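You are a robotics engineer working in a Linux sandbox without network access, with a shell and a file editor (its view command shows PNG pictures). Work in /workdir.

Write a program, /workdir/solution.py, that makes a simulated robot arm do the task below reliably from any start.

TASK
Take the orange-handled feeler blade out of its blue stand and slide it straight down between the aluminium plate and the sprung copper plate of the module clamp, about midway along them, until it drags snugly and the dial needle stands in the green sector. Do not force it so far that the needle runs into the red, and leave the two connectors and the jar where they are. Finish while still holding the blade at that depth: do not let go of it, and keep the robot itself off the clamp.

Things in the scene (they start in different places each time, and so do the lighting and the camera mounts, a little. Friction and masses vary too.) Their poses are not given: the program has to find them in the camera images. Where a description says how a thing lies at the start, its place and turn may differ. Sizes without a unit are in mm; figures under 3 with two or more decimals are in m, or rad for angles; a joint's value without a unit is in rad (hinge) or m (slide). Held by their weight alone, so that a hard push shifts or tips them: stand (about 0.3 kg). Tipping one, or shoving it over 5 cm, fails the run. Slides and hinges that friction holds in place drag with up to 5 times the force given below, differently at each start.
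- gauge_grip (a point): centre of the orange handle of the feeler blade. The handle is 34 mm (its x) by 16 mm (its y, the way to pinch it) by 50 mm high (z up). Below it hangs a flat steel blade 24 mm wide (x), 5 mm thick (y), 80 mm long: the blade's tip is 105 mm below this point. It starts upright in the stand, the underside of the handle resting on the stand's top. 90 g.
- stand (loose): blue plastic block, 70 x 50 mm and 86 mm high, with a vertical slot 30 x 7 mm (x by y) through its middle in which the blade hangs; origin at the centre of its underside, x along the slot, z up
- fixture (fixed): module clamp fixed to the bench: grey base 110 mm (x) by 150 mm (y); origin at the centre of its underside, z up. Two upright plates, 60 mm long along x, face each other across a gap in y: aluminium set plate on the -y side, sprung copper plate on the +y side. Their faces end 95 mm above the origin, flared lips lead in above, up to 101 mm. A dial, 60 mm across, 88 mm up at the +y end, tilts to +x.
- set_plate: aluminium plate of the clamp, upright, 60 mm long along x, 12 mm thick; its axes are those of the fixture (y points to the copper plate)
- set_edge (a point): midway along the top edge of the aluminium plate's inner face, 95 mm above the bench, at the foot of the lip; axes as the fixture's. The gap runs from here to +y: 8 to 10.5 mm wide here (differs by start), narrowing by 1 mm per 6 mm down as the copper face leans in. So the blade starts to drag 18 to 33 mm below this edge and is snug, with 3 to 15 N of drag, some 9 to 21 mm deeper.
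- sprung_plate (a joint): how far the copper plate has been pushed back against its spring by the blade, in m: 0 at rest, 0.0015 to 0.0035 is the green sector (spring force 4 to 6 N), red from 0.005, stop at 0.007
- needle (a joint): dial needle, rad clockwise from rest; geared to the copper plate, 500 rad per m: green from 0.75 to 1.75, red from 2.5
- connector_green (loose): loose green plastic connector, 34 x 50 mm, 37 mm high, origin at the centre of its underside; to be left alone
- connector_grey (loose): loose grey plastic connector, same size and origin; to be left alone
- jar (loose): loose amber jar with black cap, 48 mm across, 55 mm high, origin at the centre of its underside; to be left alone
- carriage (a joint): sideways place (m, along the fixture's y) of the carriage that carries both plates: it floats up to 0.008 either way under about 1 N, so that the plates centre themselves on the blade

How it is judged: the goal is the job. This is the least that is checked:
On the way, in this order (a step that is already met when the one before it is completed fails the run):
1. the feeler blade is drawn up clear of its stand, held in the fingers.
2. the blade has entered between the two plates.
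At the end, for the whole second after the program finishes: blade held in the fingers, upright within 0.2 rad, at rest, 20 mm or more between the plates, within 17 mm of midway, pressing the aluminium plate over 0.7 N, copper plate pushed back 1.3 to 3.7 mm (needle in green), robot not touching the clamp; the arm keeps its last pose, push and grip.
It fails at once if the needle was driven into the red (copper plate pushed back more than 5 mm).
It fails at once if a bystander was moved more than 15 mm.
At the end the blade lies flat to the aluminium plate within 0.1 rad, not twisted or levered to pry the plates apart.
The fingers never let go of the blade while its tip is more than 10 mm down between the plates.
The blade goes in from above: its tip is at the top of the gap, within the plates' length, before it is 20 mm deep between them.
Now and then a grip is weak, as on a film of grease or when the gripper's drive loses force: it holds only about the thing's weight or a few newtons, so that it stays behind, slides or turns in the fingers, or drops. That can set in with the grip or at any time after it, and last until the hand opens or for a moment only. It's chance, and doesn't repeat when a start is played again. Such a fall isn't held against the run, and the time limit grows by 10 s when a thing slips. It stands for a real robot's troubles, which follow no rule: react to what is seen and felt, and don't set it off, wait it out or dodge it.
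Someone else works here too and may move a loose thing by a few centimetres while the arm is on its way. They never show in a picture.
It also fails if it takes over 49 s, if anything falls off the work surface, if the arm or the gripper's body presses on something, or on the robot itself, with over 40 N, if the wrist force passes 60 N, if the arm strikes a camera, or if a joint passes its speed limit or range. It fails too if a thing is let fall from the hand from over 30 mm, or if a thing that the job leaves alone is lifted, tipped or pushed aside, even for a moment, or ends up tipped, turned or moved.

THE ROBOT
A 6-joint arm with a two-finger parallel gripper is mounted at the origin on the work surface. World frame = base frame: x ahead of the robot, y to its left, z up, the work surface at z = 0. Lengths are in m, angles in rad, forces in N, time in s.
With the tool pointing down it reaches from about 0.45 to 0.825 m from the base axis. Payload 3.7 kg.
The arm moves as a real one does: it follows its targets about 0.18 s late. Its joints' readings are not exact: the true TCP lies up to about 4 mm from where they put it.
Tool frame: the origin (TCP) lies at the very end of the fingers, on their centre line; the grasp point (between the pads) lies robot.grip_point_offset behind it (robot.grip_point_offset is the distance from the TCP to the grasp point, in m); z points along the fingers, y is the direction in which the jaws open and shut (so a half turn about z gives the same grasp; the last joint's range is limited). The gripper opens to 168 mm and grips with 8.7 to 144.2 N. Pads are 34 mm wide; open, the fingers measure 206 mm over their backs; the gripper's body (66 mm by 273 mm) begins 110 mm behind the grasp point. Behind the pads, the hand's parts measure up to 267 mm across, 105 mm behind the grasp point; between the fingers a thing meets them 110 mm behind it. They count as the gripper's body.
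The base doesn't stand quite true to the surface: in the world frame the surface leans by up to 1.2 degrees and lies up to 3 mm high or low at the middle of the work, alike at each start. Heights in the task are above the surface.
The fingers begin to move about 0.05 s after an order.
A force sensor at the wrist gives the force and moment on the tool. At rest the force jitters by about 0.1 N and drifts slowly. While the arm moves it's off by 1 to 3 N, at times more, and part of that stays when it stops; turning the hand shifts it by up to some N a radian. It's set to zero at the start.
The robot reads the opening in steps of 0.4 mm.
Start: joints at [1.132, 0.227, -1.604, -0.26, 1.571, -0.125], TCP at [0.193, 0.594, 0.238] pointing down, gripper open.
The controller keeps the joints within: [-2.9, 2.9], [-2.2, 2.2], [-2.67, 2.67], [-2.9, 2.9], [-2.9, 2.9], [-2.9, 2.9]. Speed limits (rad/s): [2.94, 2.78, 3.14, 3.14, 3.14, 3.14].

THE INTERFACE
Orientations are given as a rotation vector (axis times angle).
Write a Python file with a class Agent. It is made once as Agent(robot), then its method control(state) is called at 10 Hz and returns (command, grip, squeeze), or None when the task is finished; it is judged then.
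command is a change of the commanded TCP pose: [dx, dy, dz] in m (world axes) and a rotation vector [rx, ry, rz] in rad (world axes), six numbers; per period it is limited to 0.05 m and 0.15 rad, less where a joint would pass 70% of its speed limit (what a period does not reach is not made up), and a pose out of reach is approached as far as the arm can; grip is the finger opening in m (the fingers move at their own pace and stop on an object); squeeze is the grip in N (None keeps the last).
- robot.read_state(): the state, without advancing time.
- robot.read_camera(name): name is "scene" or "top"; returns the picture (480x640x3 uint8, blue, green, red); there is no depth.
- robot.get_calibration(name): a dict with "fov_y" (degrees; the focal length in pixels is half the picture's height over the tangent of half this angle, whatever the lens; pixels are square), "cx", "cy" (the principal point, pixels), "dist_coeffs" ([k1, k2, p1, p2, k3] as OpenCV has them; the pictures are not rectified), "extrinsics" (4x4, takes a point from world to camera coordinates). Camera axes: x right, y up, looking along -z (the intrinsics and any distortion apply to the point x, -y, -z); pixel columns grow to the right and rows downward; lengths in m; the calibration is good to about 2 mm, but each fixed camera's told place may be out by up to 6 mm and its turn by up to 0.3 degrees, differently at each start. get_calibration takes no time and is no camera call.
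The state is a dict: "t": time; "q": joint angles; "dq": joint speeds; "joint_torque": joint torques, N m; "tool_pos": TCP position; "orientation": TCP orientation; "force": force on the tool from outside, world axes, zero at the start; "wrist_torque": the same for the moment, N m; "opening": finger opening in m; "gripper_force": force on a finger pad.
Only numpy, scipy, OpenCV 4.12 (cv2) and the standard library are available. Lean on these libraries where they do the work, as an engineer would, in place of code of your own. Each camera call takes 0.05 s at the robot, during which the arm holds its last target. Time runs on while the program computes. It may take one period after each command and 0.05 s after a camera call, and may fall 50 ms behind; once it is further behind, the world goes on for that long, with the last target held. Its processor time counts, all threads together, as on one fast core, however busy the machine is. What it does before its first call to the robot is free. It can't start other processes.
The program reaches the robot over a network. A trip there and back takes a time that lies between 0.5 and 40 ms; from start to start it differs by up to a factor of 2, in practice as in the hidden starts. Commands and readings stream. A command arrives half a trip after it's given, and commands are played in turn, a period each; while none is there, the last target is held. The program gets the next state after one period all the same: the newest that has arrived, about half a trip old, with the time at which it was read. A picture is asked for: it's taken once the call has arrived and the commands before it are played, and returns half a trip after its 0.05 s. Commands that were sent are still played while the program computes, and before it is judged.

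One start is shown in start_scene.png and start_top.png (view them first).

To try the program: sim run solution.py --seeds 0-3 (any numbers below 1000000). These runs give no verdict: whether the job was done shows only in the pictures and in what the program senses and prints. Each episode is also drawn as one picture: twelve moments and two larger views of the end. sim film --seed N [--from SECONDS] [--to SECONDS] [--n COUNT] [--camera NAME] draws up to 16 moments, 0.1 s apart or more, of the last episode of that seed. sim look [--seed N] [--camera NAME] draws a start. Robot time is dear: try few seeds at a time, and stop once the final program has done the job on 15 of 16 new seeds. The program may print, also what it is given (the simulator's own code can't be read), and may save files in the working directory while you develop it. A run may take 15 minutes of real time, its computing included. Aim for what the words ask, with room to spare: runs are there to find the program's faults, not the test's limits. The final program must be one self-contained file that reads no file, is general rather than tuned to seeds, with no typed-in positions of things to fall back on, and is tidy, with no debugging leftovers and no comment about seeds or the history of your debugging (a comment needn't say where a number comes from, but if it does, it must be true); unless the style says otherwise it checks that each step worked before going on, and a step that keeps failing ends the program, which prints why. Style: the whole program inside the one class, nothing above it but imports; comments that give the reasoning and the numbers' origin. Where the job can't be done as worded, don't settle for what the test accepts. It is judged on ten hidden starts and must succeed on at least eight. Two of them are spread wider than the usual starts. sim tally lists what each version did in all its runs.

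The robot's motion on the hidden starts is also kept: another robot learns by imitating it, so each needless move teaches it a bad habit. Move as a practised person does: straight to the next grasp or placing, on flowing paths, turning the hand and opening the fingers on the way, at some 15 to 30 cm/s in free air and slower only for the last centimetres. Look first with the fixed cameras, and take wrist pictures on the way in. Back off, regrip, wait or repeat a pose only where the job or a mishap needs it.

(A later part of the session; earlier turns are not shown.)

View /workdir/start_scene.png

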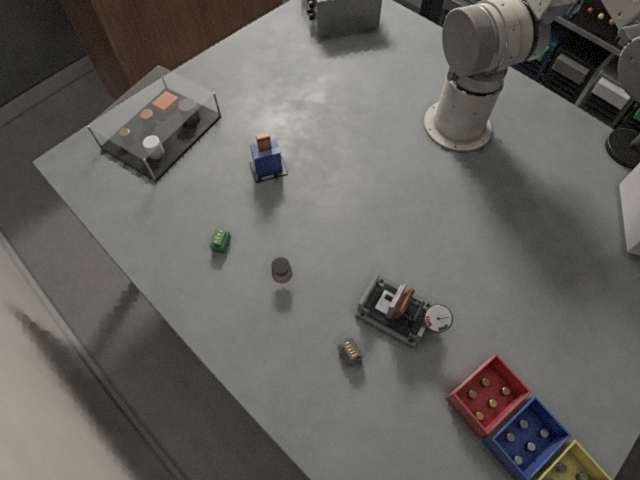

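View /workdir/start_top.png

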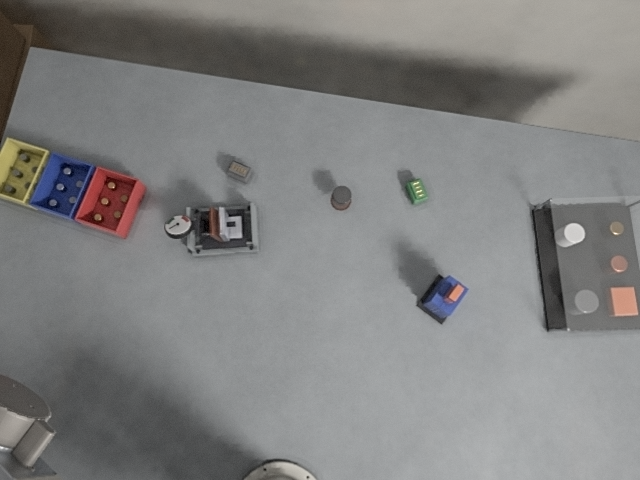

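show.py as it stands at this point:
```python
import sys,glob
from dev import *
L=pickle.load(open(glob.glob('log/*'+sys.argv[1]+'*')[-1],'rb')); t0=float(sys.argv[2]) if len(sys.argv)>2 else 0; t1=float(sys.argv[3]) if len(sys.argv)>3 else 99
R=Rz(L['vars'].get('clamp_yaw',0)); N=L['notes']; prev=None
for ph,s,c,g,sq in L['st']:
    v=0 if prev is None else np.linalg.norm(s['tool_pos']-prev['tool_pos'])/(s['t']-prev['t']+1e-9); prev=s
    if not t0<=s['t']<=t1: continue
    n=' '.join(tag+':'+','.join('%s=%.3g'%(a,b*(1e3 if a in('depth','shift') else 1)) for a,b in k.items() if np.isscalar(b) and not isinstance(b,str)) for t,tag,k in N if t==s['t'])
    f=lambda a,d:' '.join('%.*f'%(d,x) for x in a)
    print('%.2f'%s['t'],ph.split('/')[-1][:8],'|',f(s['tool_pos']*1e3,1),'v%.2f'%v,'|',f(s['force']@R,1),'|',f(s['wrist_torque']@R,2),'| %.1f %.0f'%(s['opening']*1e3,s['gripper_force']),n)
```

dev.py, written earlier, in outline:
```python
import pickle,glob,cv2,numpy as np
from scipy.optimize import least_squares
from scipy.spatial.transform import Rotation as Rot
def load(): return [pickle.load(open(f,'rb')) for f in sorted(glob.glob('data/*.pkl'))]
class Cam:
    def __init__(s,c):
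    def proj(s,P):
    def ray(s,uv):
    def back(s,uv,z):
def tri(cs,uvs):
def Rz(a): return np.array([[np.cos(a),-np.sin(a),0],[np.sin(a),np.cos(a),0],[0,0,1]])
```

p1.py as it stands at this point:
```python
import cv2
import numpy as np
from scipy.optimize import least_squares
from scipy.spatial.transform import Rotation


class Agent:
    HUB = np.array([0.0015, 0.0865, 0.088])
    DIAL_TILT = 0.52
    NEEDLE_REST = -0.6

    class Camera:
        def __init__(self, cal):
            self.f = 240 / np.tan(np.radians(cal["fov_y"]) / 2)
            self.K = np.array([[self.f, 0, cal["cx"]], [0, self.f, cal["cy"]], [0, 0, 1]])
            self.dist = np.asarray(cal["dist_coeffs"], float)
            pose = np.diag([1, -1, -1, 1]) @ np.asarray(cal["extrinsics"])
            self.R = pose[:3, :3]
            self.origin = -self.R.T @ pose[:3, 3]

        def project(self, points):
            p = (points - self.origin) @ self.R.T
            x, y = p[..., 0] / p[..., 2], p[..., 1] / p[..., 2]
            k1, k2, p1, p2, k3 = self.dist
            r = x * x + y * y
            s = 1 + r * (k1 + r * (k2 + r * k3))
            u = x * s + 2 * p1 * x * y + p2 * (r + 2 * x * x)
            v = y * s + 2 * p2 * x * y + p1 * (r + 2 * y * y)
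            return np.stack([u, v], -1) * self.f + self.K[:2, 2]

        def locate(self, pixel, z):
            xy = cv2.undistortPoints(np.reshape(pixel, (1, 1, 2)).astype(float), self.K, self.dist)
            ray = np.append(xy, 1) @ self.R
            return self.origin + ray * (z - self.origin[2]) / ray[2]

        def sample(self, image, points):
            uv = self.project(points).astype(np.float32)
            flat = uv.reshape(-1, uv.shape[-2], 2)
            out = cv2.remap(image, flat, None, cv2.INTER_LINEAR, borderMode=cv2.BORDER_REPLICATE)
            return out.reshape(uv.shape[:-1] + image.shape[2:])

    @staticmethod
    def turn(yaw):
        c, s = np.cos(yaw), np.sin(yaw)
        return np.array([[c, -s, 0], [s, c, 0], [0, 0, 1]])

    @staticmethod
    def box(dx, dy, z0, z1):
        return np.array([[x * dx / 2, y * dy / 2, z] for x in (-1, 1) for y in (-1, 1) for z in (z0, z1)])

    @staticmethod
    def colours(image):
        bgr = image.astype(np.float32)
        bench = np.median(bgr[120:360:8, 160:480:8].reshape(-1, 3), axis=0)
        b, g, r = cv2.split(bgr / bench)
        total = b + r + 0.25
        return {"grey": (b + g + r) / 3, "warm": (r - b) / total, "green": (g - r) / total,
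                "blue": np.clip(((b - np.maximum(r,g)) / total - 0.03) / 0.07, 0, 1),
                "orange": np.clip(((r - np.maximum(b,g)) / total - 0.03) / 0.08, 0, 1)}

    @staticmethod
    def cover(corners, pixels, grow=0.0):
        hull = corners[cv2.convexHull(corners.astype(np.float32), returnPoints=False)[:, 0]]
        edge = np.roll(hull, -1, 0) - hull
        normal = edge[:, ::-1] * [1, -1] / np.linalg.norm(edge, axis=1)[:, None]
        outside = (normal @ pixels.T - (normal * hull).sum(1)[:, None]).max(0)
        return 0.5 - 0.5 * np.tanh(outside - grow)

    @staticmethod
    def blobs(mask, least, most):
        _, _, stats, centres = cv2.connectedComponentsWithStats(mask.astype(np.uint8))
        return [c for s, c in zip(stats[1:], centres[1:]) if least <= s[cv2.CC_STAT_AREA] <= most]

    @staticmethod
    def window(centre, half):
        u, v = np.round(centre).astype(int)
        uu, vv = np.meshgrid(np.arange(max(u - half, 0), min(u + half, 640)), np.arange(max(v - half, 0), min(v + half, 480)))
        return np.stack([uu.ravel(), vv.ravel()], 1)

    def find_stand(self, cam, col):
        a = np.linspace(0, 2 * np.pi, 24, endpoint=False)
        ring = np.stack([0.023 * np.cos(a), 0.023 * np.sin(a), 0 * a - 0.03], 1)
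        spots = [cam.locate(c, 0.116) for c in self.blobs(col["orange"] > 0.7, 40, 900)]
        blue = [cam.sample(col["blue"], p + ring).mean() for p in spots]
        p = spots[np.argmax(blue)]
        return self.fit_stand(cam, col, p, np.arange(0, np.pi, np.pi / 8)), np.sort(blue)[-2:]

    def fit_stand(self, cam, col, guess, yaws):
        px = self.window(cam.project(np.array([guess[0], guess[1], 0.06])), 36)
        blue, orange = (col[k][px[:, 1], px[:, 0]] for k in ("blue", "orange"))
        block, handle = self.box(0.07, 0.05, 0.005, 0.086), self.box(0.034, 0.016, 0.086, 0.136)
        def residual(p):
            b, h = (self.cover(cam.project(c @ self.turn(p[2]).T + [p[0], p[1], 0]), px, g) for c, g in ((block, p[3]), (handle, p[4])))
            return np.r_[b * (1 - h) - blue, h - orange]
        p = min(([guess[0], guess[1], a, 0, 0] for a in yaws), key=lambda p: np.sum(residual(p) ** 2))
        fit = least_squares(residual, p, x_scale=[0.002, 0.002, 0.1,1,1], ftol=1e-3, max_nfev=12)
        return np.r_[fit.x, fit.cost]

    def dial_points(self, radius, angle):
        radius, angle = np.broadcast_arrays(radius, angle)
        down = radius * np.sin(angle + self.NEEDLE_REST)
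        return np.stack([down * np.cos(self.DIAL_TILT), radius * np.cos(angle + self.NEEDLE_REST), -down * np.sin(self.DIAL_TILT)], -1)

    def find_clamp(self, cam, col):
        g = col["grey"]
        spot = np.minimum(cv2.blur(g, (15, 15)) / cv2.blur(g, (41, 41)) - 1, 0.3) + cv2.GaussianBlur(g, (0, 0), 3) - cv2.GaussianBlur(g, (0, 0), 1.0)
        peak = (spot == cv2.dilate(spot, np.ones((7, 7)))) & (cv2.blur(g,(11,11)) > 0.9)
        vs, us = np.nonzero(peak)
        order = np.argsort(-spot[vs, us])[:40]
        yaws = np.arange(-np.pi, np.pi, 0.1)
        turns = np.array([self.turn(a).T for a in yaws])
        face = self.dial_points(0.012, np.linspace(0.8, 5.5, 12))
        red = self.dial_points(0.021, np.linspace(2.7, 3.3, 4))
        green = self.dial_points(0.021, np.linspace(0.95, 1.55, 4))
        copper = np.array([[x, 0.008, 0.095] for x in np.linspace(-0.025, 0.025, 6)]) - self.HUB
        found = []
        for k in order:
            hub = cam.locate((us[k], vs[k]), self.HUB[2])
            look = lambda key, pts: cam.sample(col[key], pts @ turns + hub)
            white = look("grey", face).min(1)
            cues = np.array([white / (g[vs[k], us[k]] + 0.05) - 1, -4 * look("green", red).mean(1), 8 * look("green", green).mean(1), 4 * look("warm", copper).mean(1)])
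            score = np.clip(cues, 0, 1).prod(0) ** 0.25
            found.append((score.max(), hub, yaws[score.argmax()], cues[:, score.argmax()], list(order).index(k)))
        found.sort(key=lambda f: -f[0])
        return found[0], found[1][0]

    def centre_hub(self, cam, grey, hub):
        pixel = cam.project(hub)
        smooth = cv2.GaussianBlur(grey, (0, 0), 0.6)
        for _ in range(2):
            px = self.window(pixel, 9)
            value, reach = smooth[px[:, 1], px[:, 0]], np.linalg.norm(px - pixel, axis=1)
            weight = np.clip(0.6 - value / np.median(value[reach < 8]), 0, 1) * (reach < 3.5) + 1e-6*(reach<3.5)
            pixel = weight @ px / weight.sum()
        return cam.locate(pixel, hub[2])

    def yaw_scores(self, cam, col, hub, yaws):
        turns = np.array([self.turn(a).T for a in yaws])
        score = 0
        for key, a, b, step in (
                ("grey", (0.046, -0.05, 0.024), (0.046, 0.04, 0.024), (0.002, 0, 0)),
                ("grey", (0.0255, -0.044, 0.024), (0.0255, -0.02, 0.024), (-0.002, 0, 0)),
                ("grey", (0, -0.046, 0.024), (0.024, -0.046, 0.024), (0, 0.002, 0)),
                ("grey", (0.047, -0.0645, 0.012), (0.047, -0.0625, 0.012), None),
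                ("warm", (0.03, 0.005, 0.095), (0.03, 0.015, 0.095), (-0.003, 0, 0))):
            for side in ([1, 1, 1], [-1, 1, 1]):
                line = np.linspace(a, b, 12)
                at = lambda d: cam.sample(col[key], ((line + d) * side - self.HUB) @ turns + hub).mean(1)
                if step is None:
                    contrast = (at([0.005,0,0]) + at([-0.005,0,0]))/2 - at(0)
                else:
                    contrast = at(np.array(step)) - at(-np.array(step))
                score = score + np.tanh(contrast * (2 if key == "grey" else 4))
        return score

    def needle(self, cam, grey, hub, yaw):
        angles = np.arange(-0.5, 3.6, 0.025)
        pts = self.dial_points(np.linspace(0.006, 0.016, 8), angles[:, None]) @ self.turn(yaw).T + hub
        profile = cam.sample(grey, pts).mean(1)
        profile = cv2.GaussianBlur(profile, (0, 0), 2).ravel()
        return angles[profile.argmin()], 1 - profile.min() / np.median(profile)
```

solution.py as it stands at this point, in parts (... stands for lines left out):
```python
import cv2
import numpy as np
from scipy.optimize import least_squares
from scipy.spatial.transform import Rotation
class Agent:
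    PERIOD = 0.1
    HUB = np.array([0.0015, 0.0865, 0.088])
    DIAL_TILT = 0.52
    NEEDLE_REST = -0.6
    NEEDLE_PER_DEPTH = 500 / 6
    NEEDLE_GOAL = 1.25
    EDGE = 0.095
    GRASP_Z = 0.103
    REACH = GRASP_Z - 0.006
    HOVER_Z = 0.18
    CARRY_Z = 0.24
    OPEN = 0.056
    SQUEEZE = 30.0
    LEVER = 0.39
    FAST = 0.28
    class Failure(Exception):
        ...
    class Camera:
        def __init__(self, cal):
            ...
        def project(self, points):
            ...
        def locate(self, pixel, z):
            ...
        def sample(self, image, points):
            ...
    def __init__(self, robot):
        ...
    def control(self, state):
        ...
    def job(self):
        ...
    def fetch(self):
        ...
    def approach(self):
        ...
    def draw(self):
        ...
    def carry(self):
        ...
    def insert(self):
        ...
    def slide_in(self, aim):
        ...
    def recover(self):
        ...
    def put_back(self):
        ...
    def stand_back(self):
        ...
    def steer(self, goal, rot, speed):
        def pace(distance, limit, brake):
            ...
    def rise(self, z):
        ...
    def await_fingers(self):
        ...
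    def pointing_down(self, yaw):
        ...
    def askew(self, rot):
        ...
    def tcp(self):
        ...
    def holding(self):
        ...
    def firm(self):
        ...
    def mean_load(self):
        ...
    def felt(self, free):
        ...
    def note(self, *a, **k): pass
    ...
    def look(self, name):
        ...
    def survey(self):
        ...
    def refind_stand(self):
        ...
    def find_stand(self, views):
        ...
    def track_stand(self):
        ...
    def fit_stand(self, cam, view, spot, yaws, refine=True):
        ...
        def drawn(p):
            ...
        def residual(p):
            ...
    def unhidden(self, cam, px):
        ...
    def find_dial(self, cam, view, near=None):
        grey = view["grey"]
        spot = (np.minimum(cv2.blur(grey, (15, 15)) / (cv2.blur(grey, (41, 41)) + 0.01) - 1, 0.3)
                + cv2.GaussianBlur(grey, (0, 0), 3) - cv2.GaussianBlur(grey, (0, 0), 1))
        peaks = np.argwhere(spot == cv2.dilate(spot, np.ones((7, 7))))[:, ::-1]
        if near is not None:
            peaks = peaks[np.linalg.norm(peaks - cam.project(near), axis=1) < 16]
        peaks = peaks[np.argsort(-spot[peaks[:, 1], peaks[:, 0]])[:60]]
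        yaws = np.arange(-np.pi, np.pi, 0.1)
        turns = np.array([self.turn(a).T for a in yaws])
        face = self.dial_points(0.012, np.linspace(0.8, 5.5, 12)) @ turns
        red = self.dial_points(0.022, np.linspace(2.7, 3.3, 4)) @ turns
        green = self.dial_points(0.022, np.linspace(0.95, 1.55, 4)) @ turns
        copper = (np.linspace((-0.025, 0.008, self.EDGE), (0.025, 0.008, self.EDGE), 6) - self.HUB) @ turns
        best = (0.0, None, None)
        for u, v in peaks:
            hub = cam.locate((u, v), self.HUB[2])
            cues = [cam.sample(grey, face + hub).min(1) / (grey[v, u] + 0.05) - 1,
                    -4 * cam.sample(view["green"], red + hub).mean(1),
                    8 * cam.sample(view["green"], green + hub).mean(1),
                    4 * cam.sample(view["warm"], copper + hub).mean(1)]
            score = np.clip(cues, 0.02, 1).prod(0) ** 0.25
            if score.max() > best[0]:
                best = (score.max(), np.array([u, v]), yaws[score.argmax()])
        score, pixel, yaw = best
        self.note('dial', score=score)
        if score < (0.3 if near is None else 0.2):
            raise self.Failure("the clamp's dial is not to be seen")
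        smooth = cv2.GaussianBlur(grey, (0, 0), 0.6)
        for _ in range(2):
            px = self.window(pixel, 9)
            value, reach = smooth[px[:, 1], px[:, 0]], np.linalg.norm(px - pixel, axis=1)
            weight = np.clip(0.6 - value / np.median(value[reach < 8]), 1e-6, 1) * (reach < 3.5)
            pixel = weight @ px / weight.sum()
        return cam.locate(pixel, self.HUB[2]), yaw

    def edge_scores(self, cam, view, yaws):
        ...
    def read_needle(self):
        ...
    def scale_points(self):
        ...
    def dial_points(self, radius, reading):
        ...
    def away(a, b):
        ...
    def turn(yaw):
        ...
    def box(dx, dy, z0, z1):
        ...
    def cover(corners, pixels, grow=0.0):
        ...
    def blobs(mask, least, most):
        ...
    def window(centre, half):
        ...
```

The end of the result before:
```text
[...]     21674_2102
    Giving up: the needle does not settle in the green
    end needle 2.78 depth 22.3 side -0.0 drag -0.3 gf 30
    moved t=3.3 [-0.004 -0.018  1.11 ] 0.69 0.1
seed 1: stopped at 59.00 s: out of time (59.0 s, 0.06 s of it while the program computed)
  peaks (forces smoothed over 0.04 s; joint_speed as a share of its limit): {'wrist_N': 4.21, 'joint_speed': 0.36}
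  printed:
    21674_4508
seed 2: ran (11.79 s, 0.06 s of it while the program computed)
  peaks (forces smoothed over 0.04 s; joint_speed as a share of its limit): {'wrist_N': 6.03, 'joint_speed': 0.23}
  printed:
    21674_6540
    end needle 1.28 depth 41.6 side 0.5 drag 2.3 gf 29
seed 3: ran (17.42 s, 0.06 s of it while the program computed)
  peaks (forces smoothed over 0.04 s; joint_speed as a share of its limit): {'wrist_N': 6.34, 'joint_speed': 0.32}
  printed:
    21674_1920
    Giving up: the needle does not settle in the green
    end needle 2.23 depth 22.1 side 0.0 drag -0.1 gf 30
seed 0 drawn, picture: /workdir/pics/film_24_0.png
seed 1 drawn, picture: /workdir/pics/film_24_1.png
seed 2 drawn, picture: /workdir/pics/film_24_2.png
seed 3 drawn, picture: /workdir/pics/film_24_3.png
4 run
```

```bash
cd /workdir; python3 show.py 21674_6540; python3 show.py 21674_2102 2.5 14.5 | awk 'NR<12 || /:/' | cut -c1-220; ls log
```

View /workdir/pics/film_24_1.png

```text
0.00  | 192.7 594.0 237.6 v0.00 | 0.0 0.0 0.0 | -0.00 0.00 0.00 | 167.9 0 dial:score=0.565 dial:score=0.564 hubs: find:match=0.826,seen=1 find:match=0.873,seen=1
0.27 approach | 192.9 593.8 237.4 v0.00 | -1.0 0.3 0.3 | 0.08 0.13 0.02 | 164.6 0 
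0.37 approach | 196.7 590.0 235.5 v0.06 | -3.0 0.4 -0.5 | 0.11 0.27 0.02 | 151.1 0 
0.47 approach | 207.9 580.3 233.0 v0.15 | -1.3 0.6 -1.8 | 0.00 0.27 -0.00 | 135.8 0 
0.57 approach | 227.1 567.8 231.5 v0.23 | -0.9 1.6 0.4 | 0.01 0.10 -0.00 | 120.1 0 
0.67 approach | 249.8 553.6 229.1 v0.27 | -0.3 2.0 -0.1 | 0.04 0.02 -0.01 | 104.7 0 
0.77 approach | 272.8 537.9 226.0 v0.28 | 0.8 -1.1 -1.0 | 0.03 -0.01 -0.01 | 89.0 0 
0.87 approach | 295.2 521.2 223.1 v0.28 | 1.2 -0.5 0.0 | 0.04 -0.02 -0.01 | 73.3 0 
0.97 approach | 316.9 503.5 220.4 v0.28 | -0.5 -0.1 2.3 | 0.03 -0.01 -0.01 | 59.5 0 
1.07 approach | 337.7 484.9 217.8 v0.28 | 0.3 -1.0 0.9 | 0.04 -0.02 -0.01 | 56.5 0 
1.17 approach | 357.6 465.2 215.2 v0.28 | -0.4 -0.9 0.3 | 0.04 -0.03 -0.02 | 56.1 0 
1.27 approach | 376.5 444.6 212.7 v0.28 | -1.4 -1.6 -0.1 | 0.05 -0.01 -0.00 | 56.1 0 
1.37 approach | 394.5 423.1 210.2 v0.28 | -0.2 -1.0 -2.2 | 0.03 -0.01 -0.00 | 56.1 0 
1.47 approach | 411.3 400.8 207.8 v0.28 | 0.5 0.5 -1.9 | 0.03 -0.01 -0.00 | 56.1 0 
1.57 approach | 427.0 377.7 205.5 v0.28 | -1.1 0.4 -0.0 | 0.03 -0.03 -0.01 | 56.1 0 
1.67 approach | 441.6 353.8 203.3 v0.28 | -1.3 0.0 -1.0 | 0.04 -0.03 -0.01 | 56.1 0 
1.77 approach | 454.9 329.2 201.1 v0.28 | 1.1 -1.1 -1.1 | 0.03 -0.02 -0.01 | 56.1 0 
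1.87 approach | 467.0 303.9 199.0 v0.28 | 0.5 -0.8 -0.1 | 0.03 -0.03 -0.01 | 56.1 0 
1.97 approach | 477.8 278.1 197.0 v0.28 | -0.2 0.7 0.3 | 0.03 -0.03 -0.00 | 56.1 0 
2.07 approach | 487.2 251.8 195.1 v0.28 | 1.3 -0.6 -1.3 | 0.04 -0.02 -0.02 | 56.1 0 
2.17 approach | 495.2 224.9 193.2 v0.28 | -0.8 0.2 0.1 | 0.04 -0.02 -0.00 | 56.1 0 
2.27 approach | 501.8 197.7 191.5 v0.28 | 1.4 -0.2 -0.5 | 0.04 -0.05 -0.01 | 56.1 0 
2.37 approach | 506.9 170.2 189.8 v0.28 | -1.1 0.3 0.2 | 0.03 -0.03 -0.01 | 56.1 0 track:match=0.861,seen=0.996,away=0.188
2.52 approach | 511.6 132.9 187.9 v0.25 | 0.1 -1.0 0.7 | -0.03 -0.03 -0.02 | 56.1 0 
2.62 approach | 512.8 111.5 186.7 v0.22 | -0.9 1.1 0.3 | 0.14 0.02 0.01 | 56.1 0 
2.72 approach | 512.9 86.0 185.2 v0.25 | -0.9 0.8 -1.6 | 0.08 -0.03 -0.01 | 56.1 0 
2.82 approach | 511.9 58.5 184.1 v0.28 | -1.7 -1.7 -1.8 | 0.04 -0.03 -0.02 | 56.1 0 
2.92 approach | 509.2 30.7 183.1 v0.28 | -0.9 0.2 -0.2 | -0.00 -0.04 -0.00 | 56.1 0 track:match=0.843,seen=0.798,away=0.0521
3.07 approach | 503.4 -4.5 182.2 v0.24 | -0.7 -1.5 0.1 | -0.10 -0.05 -0.02 | 56.1 0 
3.17 approach | 499.2 -21.4 181.6 v0.17 | 0.2 -0.5 0.1 | 0.00 -0.02 -0.01 | 56.1 0 
3.27 approach | 494.7 -37.4 180.9 v0.17 | -0.6 -1.9 0.3 | -0.08 -0.00 -0.01 | 56.1 0 track:match=0.855,seen=0.859,away=0.00525
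3.42 approach | 489.2 -54.4 175.1 v0.12 | -0.8 -2.2 0.6 | -0.11 0.05 0.00 | 56.1 0 
3.52 approach | 488.1 -59.0 167.8 v0.09 | 0.2 -0.8 1.9 | -0.05 0.01 -0.01 | 56.1 0 
3.62 approach | 486.8 -61.1 155.9 v0.12 | -0.5 -2.2 0.3 | -0.02 0.02 -0.01 | 56.1 0 
3.73 approach | 486.1 -61.7 142.8 v0.13 | -0.9 -1.6 0.6 | 0.00 0.01 -0.01 | 56.1 0 
3.83 approach | 485.8 -61.7 129.7 v0.13 | -0.7 -0.4 0.2 | 0.02 -0.00 -0.00 | 56.1 0 
3.92 approach | 485.3 -61.6 117.5 v0.12 | -0.4 0.1 0.1 | 0.02 -0.00 -0.01 | 56.1 0 
4.03 approach | 484.5 -61.4 108.2 v0.09 | 0.2 -0.8 -2.1 | 0.02 -0.00 -0.01 | 56.1 0 
4.12 approach | 484.4 -61.5 104.3 v0.04 | -0.8 -1.0 -0.6 | 0.02 0.01 -0.01 | 56.1 0 
4.22 await_fi | 485.5 -61.8 104.6 v0.01 | -0.4 -0.4 0.6 | 0.02 -0.03 -0.01 | 52.7 0 
4.42 await_fi | 486.0 -62.0 105.0 v0.00 | -0.1 -2.3 0.6 | -0.25 -0.02 0.00 | 23.6 0 
4.53 await_fi | 486.0 -62.0 104.7 v0.00 | -0.5 0.2 -0.2 | 0.08 -0.01 -0.01 | 16.1 29 
4.62 await_fi | 485.8 -62.0 104.4 v0.00 | -1.3 -0.8 5.4 | -0.11 0.33 0.01 | 16.1 29 
4.72 draw | 485.7 -62.0 104.4 v0.00 | 2.3 -0.5 5.4 | -0.03 -0.58 -0.00 | 16.1 29 
4.83 draw | 483.4 -61.3 105.9 v0.03 | -0.1 0.3 -4.4 | 0.07 -0.26 -0.02 | 16.1 29 
4.92 draw | 483.2 -61.2 116.1 v0.10 | -1.3 -1.4 -3.5 | 0.01 -0.03 -0.01 | 16.1 29 
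5.03 draw | 484.2 -61.5 133.3 v0.17 | -0.6 -1.1 -3.1 | 0.03 -0.02 -0.01 | 16.1 29 
5.12 draw | 485.2 -61.8 153.4 v0.20 | 0.1 -1.7 -2.0 | 0.11 -0.00 -0.01 | 16.1 29 
5.22 draw | 485.7 -61.8 173.6 v0.20 | -0.1 0.0 -2.3 | 0.23 0.04 -0.02 | 16.1 29 
5.33 draw | 485.9 -61.8 193.5 v0.20 | 0.1 -0.2 -1.4 | 0.01 -0.01 -0.01 | 16.1 29 
5.42 draw | 486.2 -61.9 211.7 v0.18 | -1.1 0.3 -0.2 | 0.02 -0.00 -0.01 | 16.1 29 
5.53 draw | 486.2 -61.9 225.9 v0.14 | -2.0 -1.0 -0.1 | 0.02 -0.01 -0.01 | 16.1 29 
5.62 carry | 486.5 -61.8 235.2 v0.09 | -1.4 -1.9 0.2 | -0.14 0.10 0.00 | 16.1 29 
5.72 carry | 491.0 -58.2 240.4 v0.08 | -0.9 -3.2 0.4 | -0.28 0.16 -0.00 | 16.1 29 
5.83 carry | 501.5 -47.5 242.0 v0.15 | -0.7 -2.7 -0.5 | -0.24 0.05 -0.02 | 16.1 29 
5.92 carry | 515.3 -29.8 241.1 v0.22 | -0.5 -3.8 -0.6 | -0.11 -0.02 -0.01 | 16.1 29 
6.03 carry | 530.4 -7.9 240.2 v0.27 | -0.5 -0.6 -0.2 | -0.02 -0.04 -0.00 | 16.1 29 
6.12 carry | 545.1 15.6 239.9 v0.28 | -0.2 -0.9 -0.8 | 0.01 -0.05 -0.02 | 16.1 29 
6.22 carry | 559.1 39.9 240.0 v0.28 | -0.7 -0.9 -1.5 | 0.02 -0.04 -0.00 | 16.1 29 
6.33 carry | 572.1 64.8 240.2 v0.28 | -0.7 -0.2 -1.4 | 0.01 -0.05 -0.01 | 16.1 29 
6.42 carry | 583.5 90.2 240.1 v0.28 | 0.4 -0.7 -1.6 | 0.08 -0.07 -0.00 | 16.1 29 
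6.53 carry | 592.7 114.1 239.6 v0.26 | 1.4 -0.3 -2.0 | 0.16 -0.04 -0.02 | 16.1 29 
6.62 carry | 599.5 134.6 239.1 v0.22 | -0.6 -0.8 -1.4 | 0.17 -0.02 -0.01 | 16.1 29 
6.72 slide_in | 604.3 150.6 238.8 v0.17 | 0.5 2.5 -0.2 | 0.23 -0.09 -0.01 | 16.1 29 
6.83 slide_in | 607.5 161.5 235.3 v0.12 | 0.3 1.3 1.1 | 0.18 0.01 0.00 | 16.1 29 
6.92 slide_in | 609.9 167.1 227.2 v0.10 | 0.1 0.4 1.2 | 0.16 -0.02 -0.01 | 16.1 29 
7.03 slide_in | 609.6 168.6 216.2 v0.11 | -0.6 0.5 -2.6 | 0.04 0.02 0.00 | 16.1 29 
7.12 slide_in | 609.4 168.8 209.4 v0.07 | -0.1 -0.3 -2.2 | 0.01 0.00 -0.02 | 16.1 29 in:depth=-17.4,drag=-1,side=-0.158
7.22 slide_in | 610.0 169.1 207.8 v0.02 | -1.0 -0.7 -1.2 | -0.01 0.01 -0.02 | 16.1 29 in:depth=-15.8,drag=-0.0204,side=-0.197
7.33 slide_in | 610.6 169.6 207.1 v0.01 | -1.1 -0.7 -0.6 | 0.01 -0.02 -0.02 | 16.1 29 in:depth=-15.1,drag=1.37,side=-0.00774
7.42 slide_in | 610.5 169.9 205.0 v0.02 | -0.6 -1.2 -1.1 | 0.01 0.02 -0.00 | 16.1 29 in:depth=-13,drag=0.218,side=0.0154
7.53 slide_in | 610.3 170.0 202.2 v0.03 | -0.2 -0.5 -0.6 | 0.00 0.01 -0.01 | 16.1 29 in:depth=-10.2,drag=0.357,side=-0.0128
7.62 slide_in | 610.1 170.1 199.7 v0.03 | -0.5 -0.9 -1.0 | 0.00 0.00 -0.00 | 16.1 29 in:depth=-7.67,drag=-0.0398,side=-0.00962
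7.72 slide_in | 610.1 170.2 197.4 v0.02 | -0.4 -1.1 -1.9 | 0.02 0.00 -0.01 | 16.1 29 in:depth=-5.39,drag=-0.903,side=0.0353
7.83 slide_in | 610.1 170.2 195.2 v0.02 | -1.0 -1.1 -0.9 | 0.01 -0.00 -0.01 | 16.1 29 in:depth=-3.2,drag=0.0507,side=0.0115
7.92 slide_in | 610.1 170.2 193.0 v0.02 | -0.7 -1.0 -1.0 | 0.01 -0.01 0.00 | 16.1 29 in:depth=-1,drag=0.024,side=0.0192
8.03 slide_in | 610.2 170.1 190.8 v0.02 | -0.6 -2.0 0.6 | -0.47 0.03 -0.01 | 16.1 30 in:depth=1.19,drag=1.58,side=-1.21
8.12 slide_in | 610.1 169.9 188.6 v0.02 | -0.5 -1.7 0.3 | -0.51 0.01 -0.01 | 16.1 30 in:depth=3.41,drag=1.3,side=-1.32
8.22 slide_in | 610.0 169.9 186.3 v0.02 | -0.8 -2.4 -0.6 | -0.49 -0.01 -0.01 | 16.1 30 in:depth=5.7,drag=0.351,side=-1.28
8.32 slide_in | 609.8 169.9 184.1 v0.02 | -0.5 -1.9 -0.8 | -0.50 -0.01 -0.01 | 16.1 30 in:depth=7.89,drag=0.21,side=-1.29
8.43 slide_in | 609.7 169.7 182.0 v0.02 | 0.2 -2.0 -0.5 | -0.46 0.01 0.00 | 16.1 30 in:depth=10,drag=0.447,side=-1.2
8.53 slide_in | 609.6 169.2 179.8 v0.02 | -0.1 -2.0 -0.7 | -0.42 0.00 0.01 | 16.1 29 in:depth=12.2,drag=0.233,side=-1.1
8.62 slide_in | 609.5 168.8 177.6 v0.02 | -0.5 -2.1 -0.9 | -0.42 0.00 -0.01 | 16.1 29 in:depth=14.4,drag=0.0885,side=-1.08
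8.72 slide_in | 609.5 168.4 175.4 v0.02 | 0.2 -1.7 -1.5 | -0.40 0.00 -0.01 | 16.1 29 in:depth=16.6,drag=-0.535,side=-1.04
8.82 slide_in | 609.4 168.0 173.2 v0.02 | -0.3 -2.2 -0.6 | -0.46 0.00 -0.01 | 16.1 29 in:depth=18.8,drag=0.383,side=-1.19
8.93 slide_in | 609.3 167.7 171.0 v0.02 | -0.4 -1.9 -0.9 | -0.50 0.00 0.00 | 16.1 30 read:shift=1.25,like=0.922,dark=0.346 needle:depth=22.3,needle=-0.05 in:depth=22.3,drag=0.0646,side=-1.3
9.08 slide_in | 609.1 167.3 167.8 v0.02 | -0.6 -1.9 -0.9 | -0.50 -0.00 -0.01 | 16.1 30 in:depth=24.2,drag=0.0977,side=-1.28
9.18 slide_in | 609.1 167.1 166.4 v0.01 | -0.3 -2.1 -0.9 | -0.48 0.02 -0.00 | 16.1 30 in:depth=25.6,drag=0.127,side=-1.25
9.28 slide_in | 609.1 166.9 164.5 v0.02 | -0.2 -2.0 0.3 | -0.37 0.02 0.00 | 16.1 29 read:shift=1.5,like=0.917,dark=0.425 needle:depth=28.5,needle=0.025 in:depth=28.5,drag=1.28,side=-0.974
9.43 slide_in | 608.9 166.6 161.6 v0.02 | -0.3 -0.3 1.2 | -0.07 -0.01 -0.02 | 16.1 29 in:depth=30.4,drag=2.14,side=-0.186
9.53 slide_in | 608.9 166.5 160.0 v0.02 | -0.6 -1.1 1.2 | 0.04 0.02 -0.02 | 16.1 29 in:depth=32,drag=2.17,side=0.0902
9.63 slide_in | 608.9 166.4 158.0 v0.02 | -0.4 -0.6 1.6 | 0.12 0.00 -0.02 | 16.1 29 read:shift=1.75,like=0.909,dark=0.394 needle:depth=35.1,needle=0.625 in:depth=35.1,drag=2.6,side=0.301
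9.78 slide_in | 608.7 166.3 154.9 v0.02 | -0.8 -0.2 1.5 | 0.28 -0.01 -0.03 | 16.1 29 in:depth=37.1,drag=2.52,side=0.713
9.88 slide_in | 608.8 166.3 153.3 v0.02 | -0.6 0.1 1.3 | 0.23 0.02 -0.03 | 16.1 29 in:depth=38.7,drag=2.27,side=0.586
9.98 slide_in | 608.7 166.3 151.6 v0.02 | -0.5 -0.2 1.9 | 0.31 -0.04 -0.02 | 16.1 29 read:shift=1.5,like=0.92,dark=0.373 needle:depth=41.1,needle=1.18 in:depth=41.1,drag=2.86,side=0.774
10.14 slide_in | 608.6 166.2 150.4 v0.01 | -0.3 -0.2 1.2 | 0.15 -0.02 -0.02 | 16.1 29 in:depth=41.6,drag=2.21,side=0.372
10.24 slide_in | 608.6 166.1 150.4 v0.00 | -0.3 -0.3 1.3 | 0.20 -0.00 -0.03 | 16.1 29 in:depth=41.6,drag=2.25,side=0.507
10.34 slide_in | 608.6 166.1 150.4 v0.00 | -0.5 -0.2 1.3 | 0.25 0.04 -0.02 | 16.1 29 read:shift=1.25,like=0.972,dark=0.321 needle:depth=41.6,needle=1.28
2.56 approach | 588.1 173.7 196.3 v0.28 | 0.7 -1.1 0.6 | -0.05 -0.06 -0.02 | 56.1 0 
2.66 approach | 595.0 146.5 194.9 v0.28 | 1.0 -1.3 -0.2 | -0.04 -0.04 0.00 | 56.1 0 
2.76 approach | 600.6 119.1 193.5 v0.28 | 3.2 -1.0 -1.7 | -0.06 -0.06 -0.01 | 56.1 0 
2.86 approach | 604.9 91.4 192.2 v0.28 | 0.3 -1.9 0.3 | -0.03 -0.05 -0.01 | 56.1 0 
2.96 approach | 607.8 63.5 190.8 v0.28 | 0.5 -1.1 0.6 | -0.05 -0.05 -0.00 | 56.1 0 
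3.06 approach | 609.4 35.6 189.4 v0.28 | 1.3 -1.8 1.3 | -0.07 -0.07 -0.02 | 56.1 0 
3.16 approach | 609.6 7.6 187.9 v0.28 | 0.3 -1.4 -0.9 | -0.06 -0.06 -0.02 | 56.1 0 
3.26 approach | 608.5 -20.4 186.4 v0.28 | 1.7 -2.1 0.0 | -0.06 -0.06 -0.01 | 56.1 0 track:match=0.459,seen=0.19,away=0.178 moved:match=0.69,seen=0.104
3.41 stand_ba | 604.8 -57.0 185.2 v0.25 | -2.5 -3.3 -1.0 | -0.27 0.21 -0.02 | 56.1 0 
3.51 stand_ba | 601.9 -69.1 187.4 v0.13 | 1.3 -2.0 -1.5 | -0.08 -0.03 -0.02 | 56.1 0 
3.61 stand_ba | 598.3 -80.1 192.2 v0.12 | 1.9 0.3 -2.6 | 0.13 -0.17 -0.02 | 56.1 0 
5.11 stand_ba | 441.0 -403.8 241.9 v0.10 | -1.7 -1.2 -0.8 | -0.05 0.13 -0.00 | 56.1 0 find:match=0.82,seen=1 find:match=0.841,seen=1
5.31 approach | 436.2 -407.4 240.7 v0.03 | -0.3 -2.0 -0.6 | -0.02 0.06 -0.01 | 56.1 0 track:match=0.717,seen=1,away=0.198
5.87 approach | 497.3 -333.8 201.4 v0.29 | -0.3 -3.7 -0.1 | -0.09 -0.04 -0.02 | 56.1 0 track:match=0.72,seen=1,away=0.0657
6.22 approach | 535.2 -268.1 182.9 v0.19 | -0.5 -3.0 1.1 | -0.04 -0.10 -0.02 | 56.1 0 track:match=0.717,seen=0.983,away=0.0108
11.68 slide_in | 656.5 466.1 209.9 v0.06 | -0.1 -1.5 -1.9 | -0.04 -0.00 -0.01 | 16.1 30 in:depth=-17.9,drag=0.121,side=-0.17
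11.78 slide_in | 657.0 466.5 208.0 v0.02 | 0.5 -1.4 -0.9 | -0.05 -0.01 -0.00 | 16.1 30 in:depth=-16,drag=1.09,side=-0.177
11.88 slide_in | 657.2 467.0 207.0 v0.01 | 0.2 -1.2 -0.9 | -0.04 -0.02 -0.01 | 16.1 30 in:depth=-15,drag=0.698,side=-0.0417
11.97 slide_in | 656.9 467.3 204.7 v0.02 | 0.4 -1.5 -1.2 | -0.04 -0.00 -0.01 | 16.1 30 in:depth=-12.7,drag=0.054,side=0.0125
12.07 slide_in | 656.7 467.5 202.1 v0.03 | 0.8 -0.9 -1.2 | -0.03 -0.01 -0.02 | 16.1 30 in:depth=-10.1,drag=-0.191,side=0.0177
12.18 slide_in | 656.5 467.6 199.6 v0.02 | 0.4 -1.1 -1.5 | -0.02 -0.00 -0.00 | 16.1 30 in:depth=-7.61,drag=-0.523,side=0.0472
12.28 slide_in | 656.5 467.6 197.4 v0.02 | 0.5 -0.1 -1.0 | -0.00 -0.00 -0.01 | 16.1 30 in:depth=-5.37,drag=-0.0628,side=0.101
12.38 slide_in | 656.5 467.7 195.2 v0.02 | 0.4 -0.5 -0.9 | -0.02 -0.00 0.00 | 16.1 30 in:depth=-3.2,drag=0.0353,side=0.0563
12.47 slide_in | 656.5 467.7 193.0 v0.02 | 0.5 -0.6 -0.5 | -0.05 -0.01 -0.01 | 16.1 30 in:depth=-0.997,drag=0.469,side=-0.0154
12.57 slide_in | 656.5 467.7 190.8 v0.02 | 1.0 -0.6 -0.8 | -0.02 -0.01 -0.01 | 16.1 30 in:depth=1.22,drag=0.166,side=0.0411
12.68 slide_in | 656.5 467.7 188.6 v0.02 | 0.2 -1.0 -1.2 | -0.03 -0.02 -0.01 | 16.1 30 in:depth=3.44,drag=-0.173,side=0.0249
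12.78 slide_in | 656.5 467.7 186.4 v0.02 | 0.9 -0.7 -1.3 | -0.02 -0.03 -0.01 | 16.1 30 in:depth=5.64,drag=-0.281,side=0.0507
12.88 slide_in | 656.5 467.7 184.2 v0.02 | 0.3 -0.8 -0.8 | -0.04 0.01 -0.00 | 16.1 30 in:depth=7.84,drag=0.212,side=-0.00516
12.97 slide_in | 656.5 467.7 182.0 v0.02 | 0.5 -1.7 -0.6 | -0.05 -0.00 -0.01 | 16.1 30 in:depth=10,drag=0.375,side=-0.0191
13.07 slide_in | 656.5 467.7 179.8 v0.02 | 1.1 -1.2 -0.8 | -0.03 -0.03 -0.02 | 16.1 30 in:depth=12.2,drag=0.149,side=0.0197
13.18 slide_in | 656.5 467.7 177.6 v0.02 | 0.5 -0.8 -0.6 | -0.02 -0.01 -0.00 | 16.1 30 in:depth=14.4,drag=0.351,side=0.0454
13.28 slide_in | 656.5 467.7 175.4 v0.02 | 0.1 -0.9 -1.6 | -0.05 0.00 -0.00 | 16.1 30 in:depth=16.6,drag=-0.637,side=-0.0175
13.38 slide_in | 656.5 467.7 173.2 v0.02 | 0.6 -0.6 -1.1 | -0.02 -0.01 0.00 | 16.1 30 in:depth=18.8,drag=-0.102,side=0.0641
13.47 slide_in | 656.5 467.7 171.0 v0.02 | 0.1 -0.3 -0.7 | -0.02 -0.01 -0.00 | 16.1 30 read:shift=1.21e-14,like=0.968,dark=0.258 needle:depth=22.1,needle=2.83 in:depth=22.1,drag=0.267,side=0.0614
13.62 slide_in | 656.3 467.6 168.0 v0.02 | 0.1 -1.2 -1.9 | -0.04 -0.01 -0.01 | 16.1 30 in:depth=24,drag=-0.912,side=-0.00286
13.72 slide_in | 656.2 467.5 167.9 v0.00 | 0.1 -1.2 -1.6 | -0.04 -0.03 -0.01 | 16.1 30 in:depth=24.1,drag=-0.602,side=0.00666
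13.82 slide_in | 656.0 467.4 168.6 v0.01 | -0.0 -0.9 -1.7 | -0.03 0.00 -0.00 | 16.1 30 read:shift=1.21e-14,like=0.974,dark=0.203 needle:depth=22.3,needle=2.78 in:depth=22.3,drag=-0.687,side=0.0194
13.97 slide_in | 656.4 467.6 172.4 v0.03 | -0.1 -0.2 0.3 | -0.02 -0.02 -0.00 | 16.1 30 in:depth=19.6,drag=1.26,side=0.053
14.07 slide_in | 656.4 467.7 174.6 v0.02 | 0.8 -0.8 -0.8 | -0.02 -0.01 -0.01 | 16.1 30 in:depth=17.4,drag=0.205,side=0.0436
14.18 slide_in | 656.4 467.7 176.8 v0.02 | 0.6 -0.6 -0.9 | -0.03 -0.01 -0.01 | 16.1 30 in:depth=15.2,drag=0.112,side=0.0259
14.28 slide_in | 656.4 467.7 179.0 v0.02 | 0.2 -1.1 -1.2 | -0.02 -0.01 -0.00 | 16.1 30 in:depth=13,drag=-0.232,side=0.0415
14.38 slide_in | 656.5 467.7 181.2 v0.02 | 0.2 -1.3 -0.9 | -0.04 0.00 -0.01 | 16.1 30 in:depth=10.8,drag=0.122,side=0.00894
14.47 slide_in | 656.5 467.7 183.5 v0.02 | 0.5 -1.2 -1.0 | -0.05 -0.01 -0.01 | 16.1 30 in:depth=8.55,drag=-0.0499,side=-0.0238
21674_1920.pkl
21674_2102.pkl
21674_6540.pkl
p_31791.pkl
p_32937.pkl
p_33532.pkl
p_34240.pkl
```

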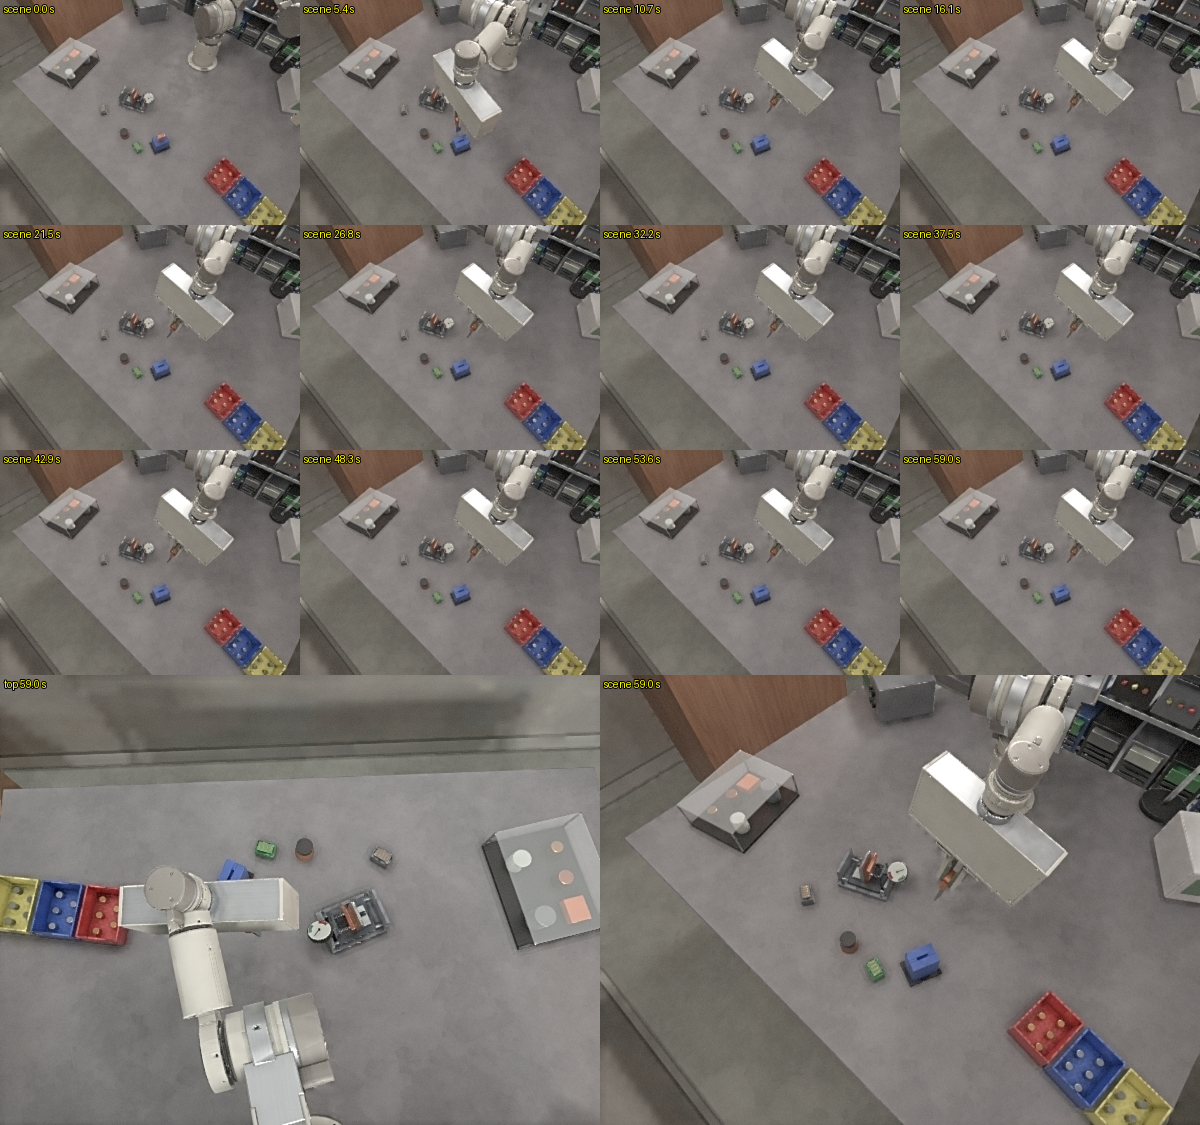

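```bash
cd /workdir; python3 - <<'E'
s=open('solution.py').read()
s=s.replace("np.clip(cues, 0.02, 1)","np.clip(cues, 0, 1)")
s=s.replace("""np.ones((7, 7))))[:, ::-1]""","""np.ones((7, 7))))[:, ::-1]""")
s=s.replace("peaks = np.argwhere(spot == cv2.dilate(spot, np.ones((7, 7))))","peaks = np.argwhere((spot == cv2.dilate(spot, np.ones((7, 7)))) & (cv2.blur(grey, (11, 11)) > 0.8))")
s=s.replace("""            if score.max() > best[0]:""","""            self.note('cand', s=score.max(), uv=(u, v))
            if score.max() > best[0]:""")
open('solution.py','w').write(s)
E
cat > off.py <<'E'
from dev import *
import solution,sys
class Fake:
    def __init__(s,d,k): s.d=d;s.k=k
    def get_calibration(s,n): return s.d[n+'_cal']
    def read_state(s): return s.d['state']
    def read_camera(s,n): return s.d[n][s.k%len(s.d[n])]
class A(solution.Agent):
    def note(s,t,**k): s.N.append((t,k))
def starts():
    D=load()
    for f in sorted(glob.glob('log/[0-9]*.pkl')):
        L=pickle.load(open(f,'rb'))
        if any(np.allclose(d['top_cal']['extrinsics'],L['cal']['top']['extrinsics']) for d in D): continue
        D.append({'top_cal':L['cal']['top'],'scene_cal':L['cal']['scene'],'top':[L['im'][0][2]],'scene':[L['im'][1][2]],'state':L['im'][0][1]})
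    return D
if __name__=='__main__':
  for i,d in enumerate(starts()):
    a=A(Fake(d,0));a.N=[]
    try: a.survey()
    except a.Failure as e: print(i,e);continue
    cs=[];cur=[]
    for t,k in a.N:
        if t=='cand':cur.append(k['s'])
        if t=='dial':cs.append((np.argmax(cur),*np.sort(cur+[0])[-2:].round(2)));cur=[]
    F=[k for t,k in a.N if t=='find'];nd=a.read_needle()
    print(i,a.gap[:2],'%.3f'%a.clamp_yaw,np.ravel(cs),'|',a.stand,((F[0]['pose']-F[1]['pose'])*[1e3,1e3,1]).round(2),[round(float(k['match']),2) for k in F],'%.2f'%(nd if np.isscalar(nd) else 9))
E
python3 off.py
```

```text
Traceback (most recent call last):
  File "/workdir/off.py", line 20, in <module>
    try: a.survey()
         ~~~~~~~~^^
  File "/workdir/solution.py", line 297, in survey
    hub, yaw = self.find_dial(top, views["top"])
               ~~~~~~~~~~~~~~^^^^^^^^^^^^^^^^^^^
  File "/workdir/solution.py", line 403, in find_dial
    self.note('cand', s=score.max(), uv=(u, v))
    ~~~~~~~~~^^^^^^^^^^^^^^^^^^^^^^^^^^^^^^^^^^
TypeError: A.note() got multiple values for argument 's'
```

```bash
cd /workdir; sed -i "s/note('cand', s=/note('cand', sc=/" solution.py; sed -i "s/k\['s'\]/k['sc']/" off.py; python3 off.py
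```

```text
0 [0.5563 0.0798] -0.382 [1.   0.09 0.59 0.   0.11 0.5 ] | [ 0.5494 -0.2349  0.3189] [ 2.08  3.43 -0.12] [0.82, 0.84] 0.03
1 [ 0.5445 -0.1035] 0.358 [1.   0.23 0.65 0.   0.03 0.61] | [ 0.6526  0.1774 -0.4382] [-0.72  0.76 -0.01] [0.79, 0.84] -0.05
2 [0.6099 0.1698] -0.322 [1.   0.07 0.56 0.   0.05 0.57] | [ 0.4853 -0.0623 -0.1364] [-0.68 -3.41 -0.03] [0.82, 0.87] -0.02
3 [0.5821 0.2216] -0.334 [1.   0.06 0.58 0.   0.12 0.61] | [ 0.6059 -0.2943 -0.2257] [-1.11  5.51 -2.99] [0.77, 0.83] -0.05
4 [ 0.4711 -0.2499] -0.170 [0.   0.15 0.62 0.   0.05 0.51] | [ 0.6147  0.0388 -0.6904] [-2.41 -3.31 -0.04] [0.79, 0.89] 0.00
5 [ 0.5315 -0.0743] 0.074 [1.   0.16 0.58 0.   0.01 0.53] | [ 0.558   0.0929 -0.7656] [-2.15 -0.3   0.  ] [0.78, 0.87] 0.00
6 [0.5331 0.1456] -0.090 [0.   0.   0.55 0.   0.06 0.53] | [ 0.5585 -0.1866  0.0919] [ 1.16 -1.66 -0.07] [0.78, 0.89] 0.03
7 [ 0.3954 -0.2211] -0.210 [1.   0.16 0.62 0.   0.03 0.33] | [0.5514 0.1635 0.1238] [-6.19 -0.45 -0.06] [0.79, 0.85] 0.08
8 [0.4761 0.1556] 0.230 [1.   0.2  0.63 0.   0.02 0.51] | [ 0.6463 -0.2309 -0.286 ] [ 2.63 -0.41  0.07] [0.8, 0.85] -0.05
9 [ 0.5623 -0.0667] 0.222 [0.   0.07 0.62 0.   0.08 0.5 ] | [0.4755 0.1008 0.4832] [-1.61 -0.45 -0.05] [0.75, 0.85] -0.07
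10 [0.4864 0.0651] -0.282 [0.   0.07 0.51 0.   0.02 0.51] | [ 0.5592 -0.2307  0.4828] [ 2.45  4.41 -0.16] [0.84, 0.77] -0.07
11 [0.4237 0.2585] -0.374 [0.   0.06 0.62 0.   0.06 0.61] | [ 0.5414 -0.184  -0.7697] [-0.15  0.05 -0.06] [0.74, 0.87] -0.05
12 [ 0.5944 -0.0424] -0.182 [0.   0.14 0.57 0.   0.   0.56] | [ 0.5475  0.2749 -0.6597] [-4.5  -1.25 -0.03] [0.81, 0.84] 0.03
13 [ 0.5908 -0.2627] -0.246 [0.   0.12 0.61 0.   0.   0.47] | [ 0.4568  0.2395 -0.0501] [-3.39 -0.1  -0.06] [0.79, 0.83] -0.07
14 [ 0.6172 -0.0607] 0.286 [1.   0.13 0.59 0.   0.   0.36] | [0.6658 0.1973 0.6877] [0.42 0.4  0.04] [0.77, 0.77] -0.05
15 [0.4964 0.1334] -0.362 [0.   0.06 0.55 0.   0.11 0.59] | [ 0.4915 -0.1544 -0.5331] [ 0.82 -5.08  0.17] [0.83, 0.79] 0.00
```

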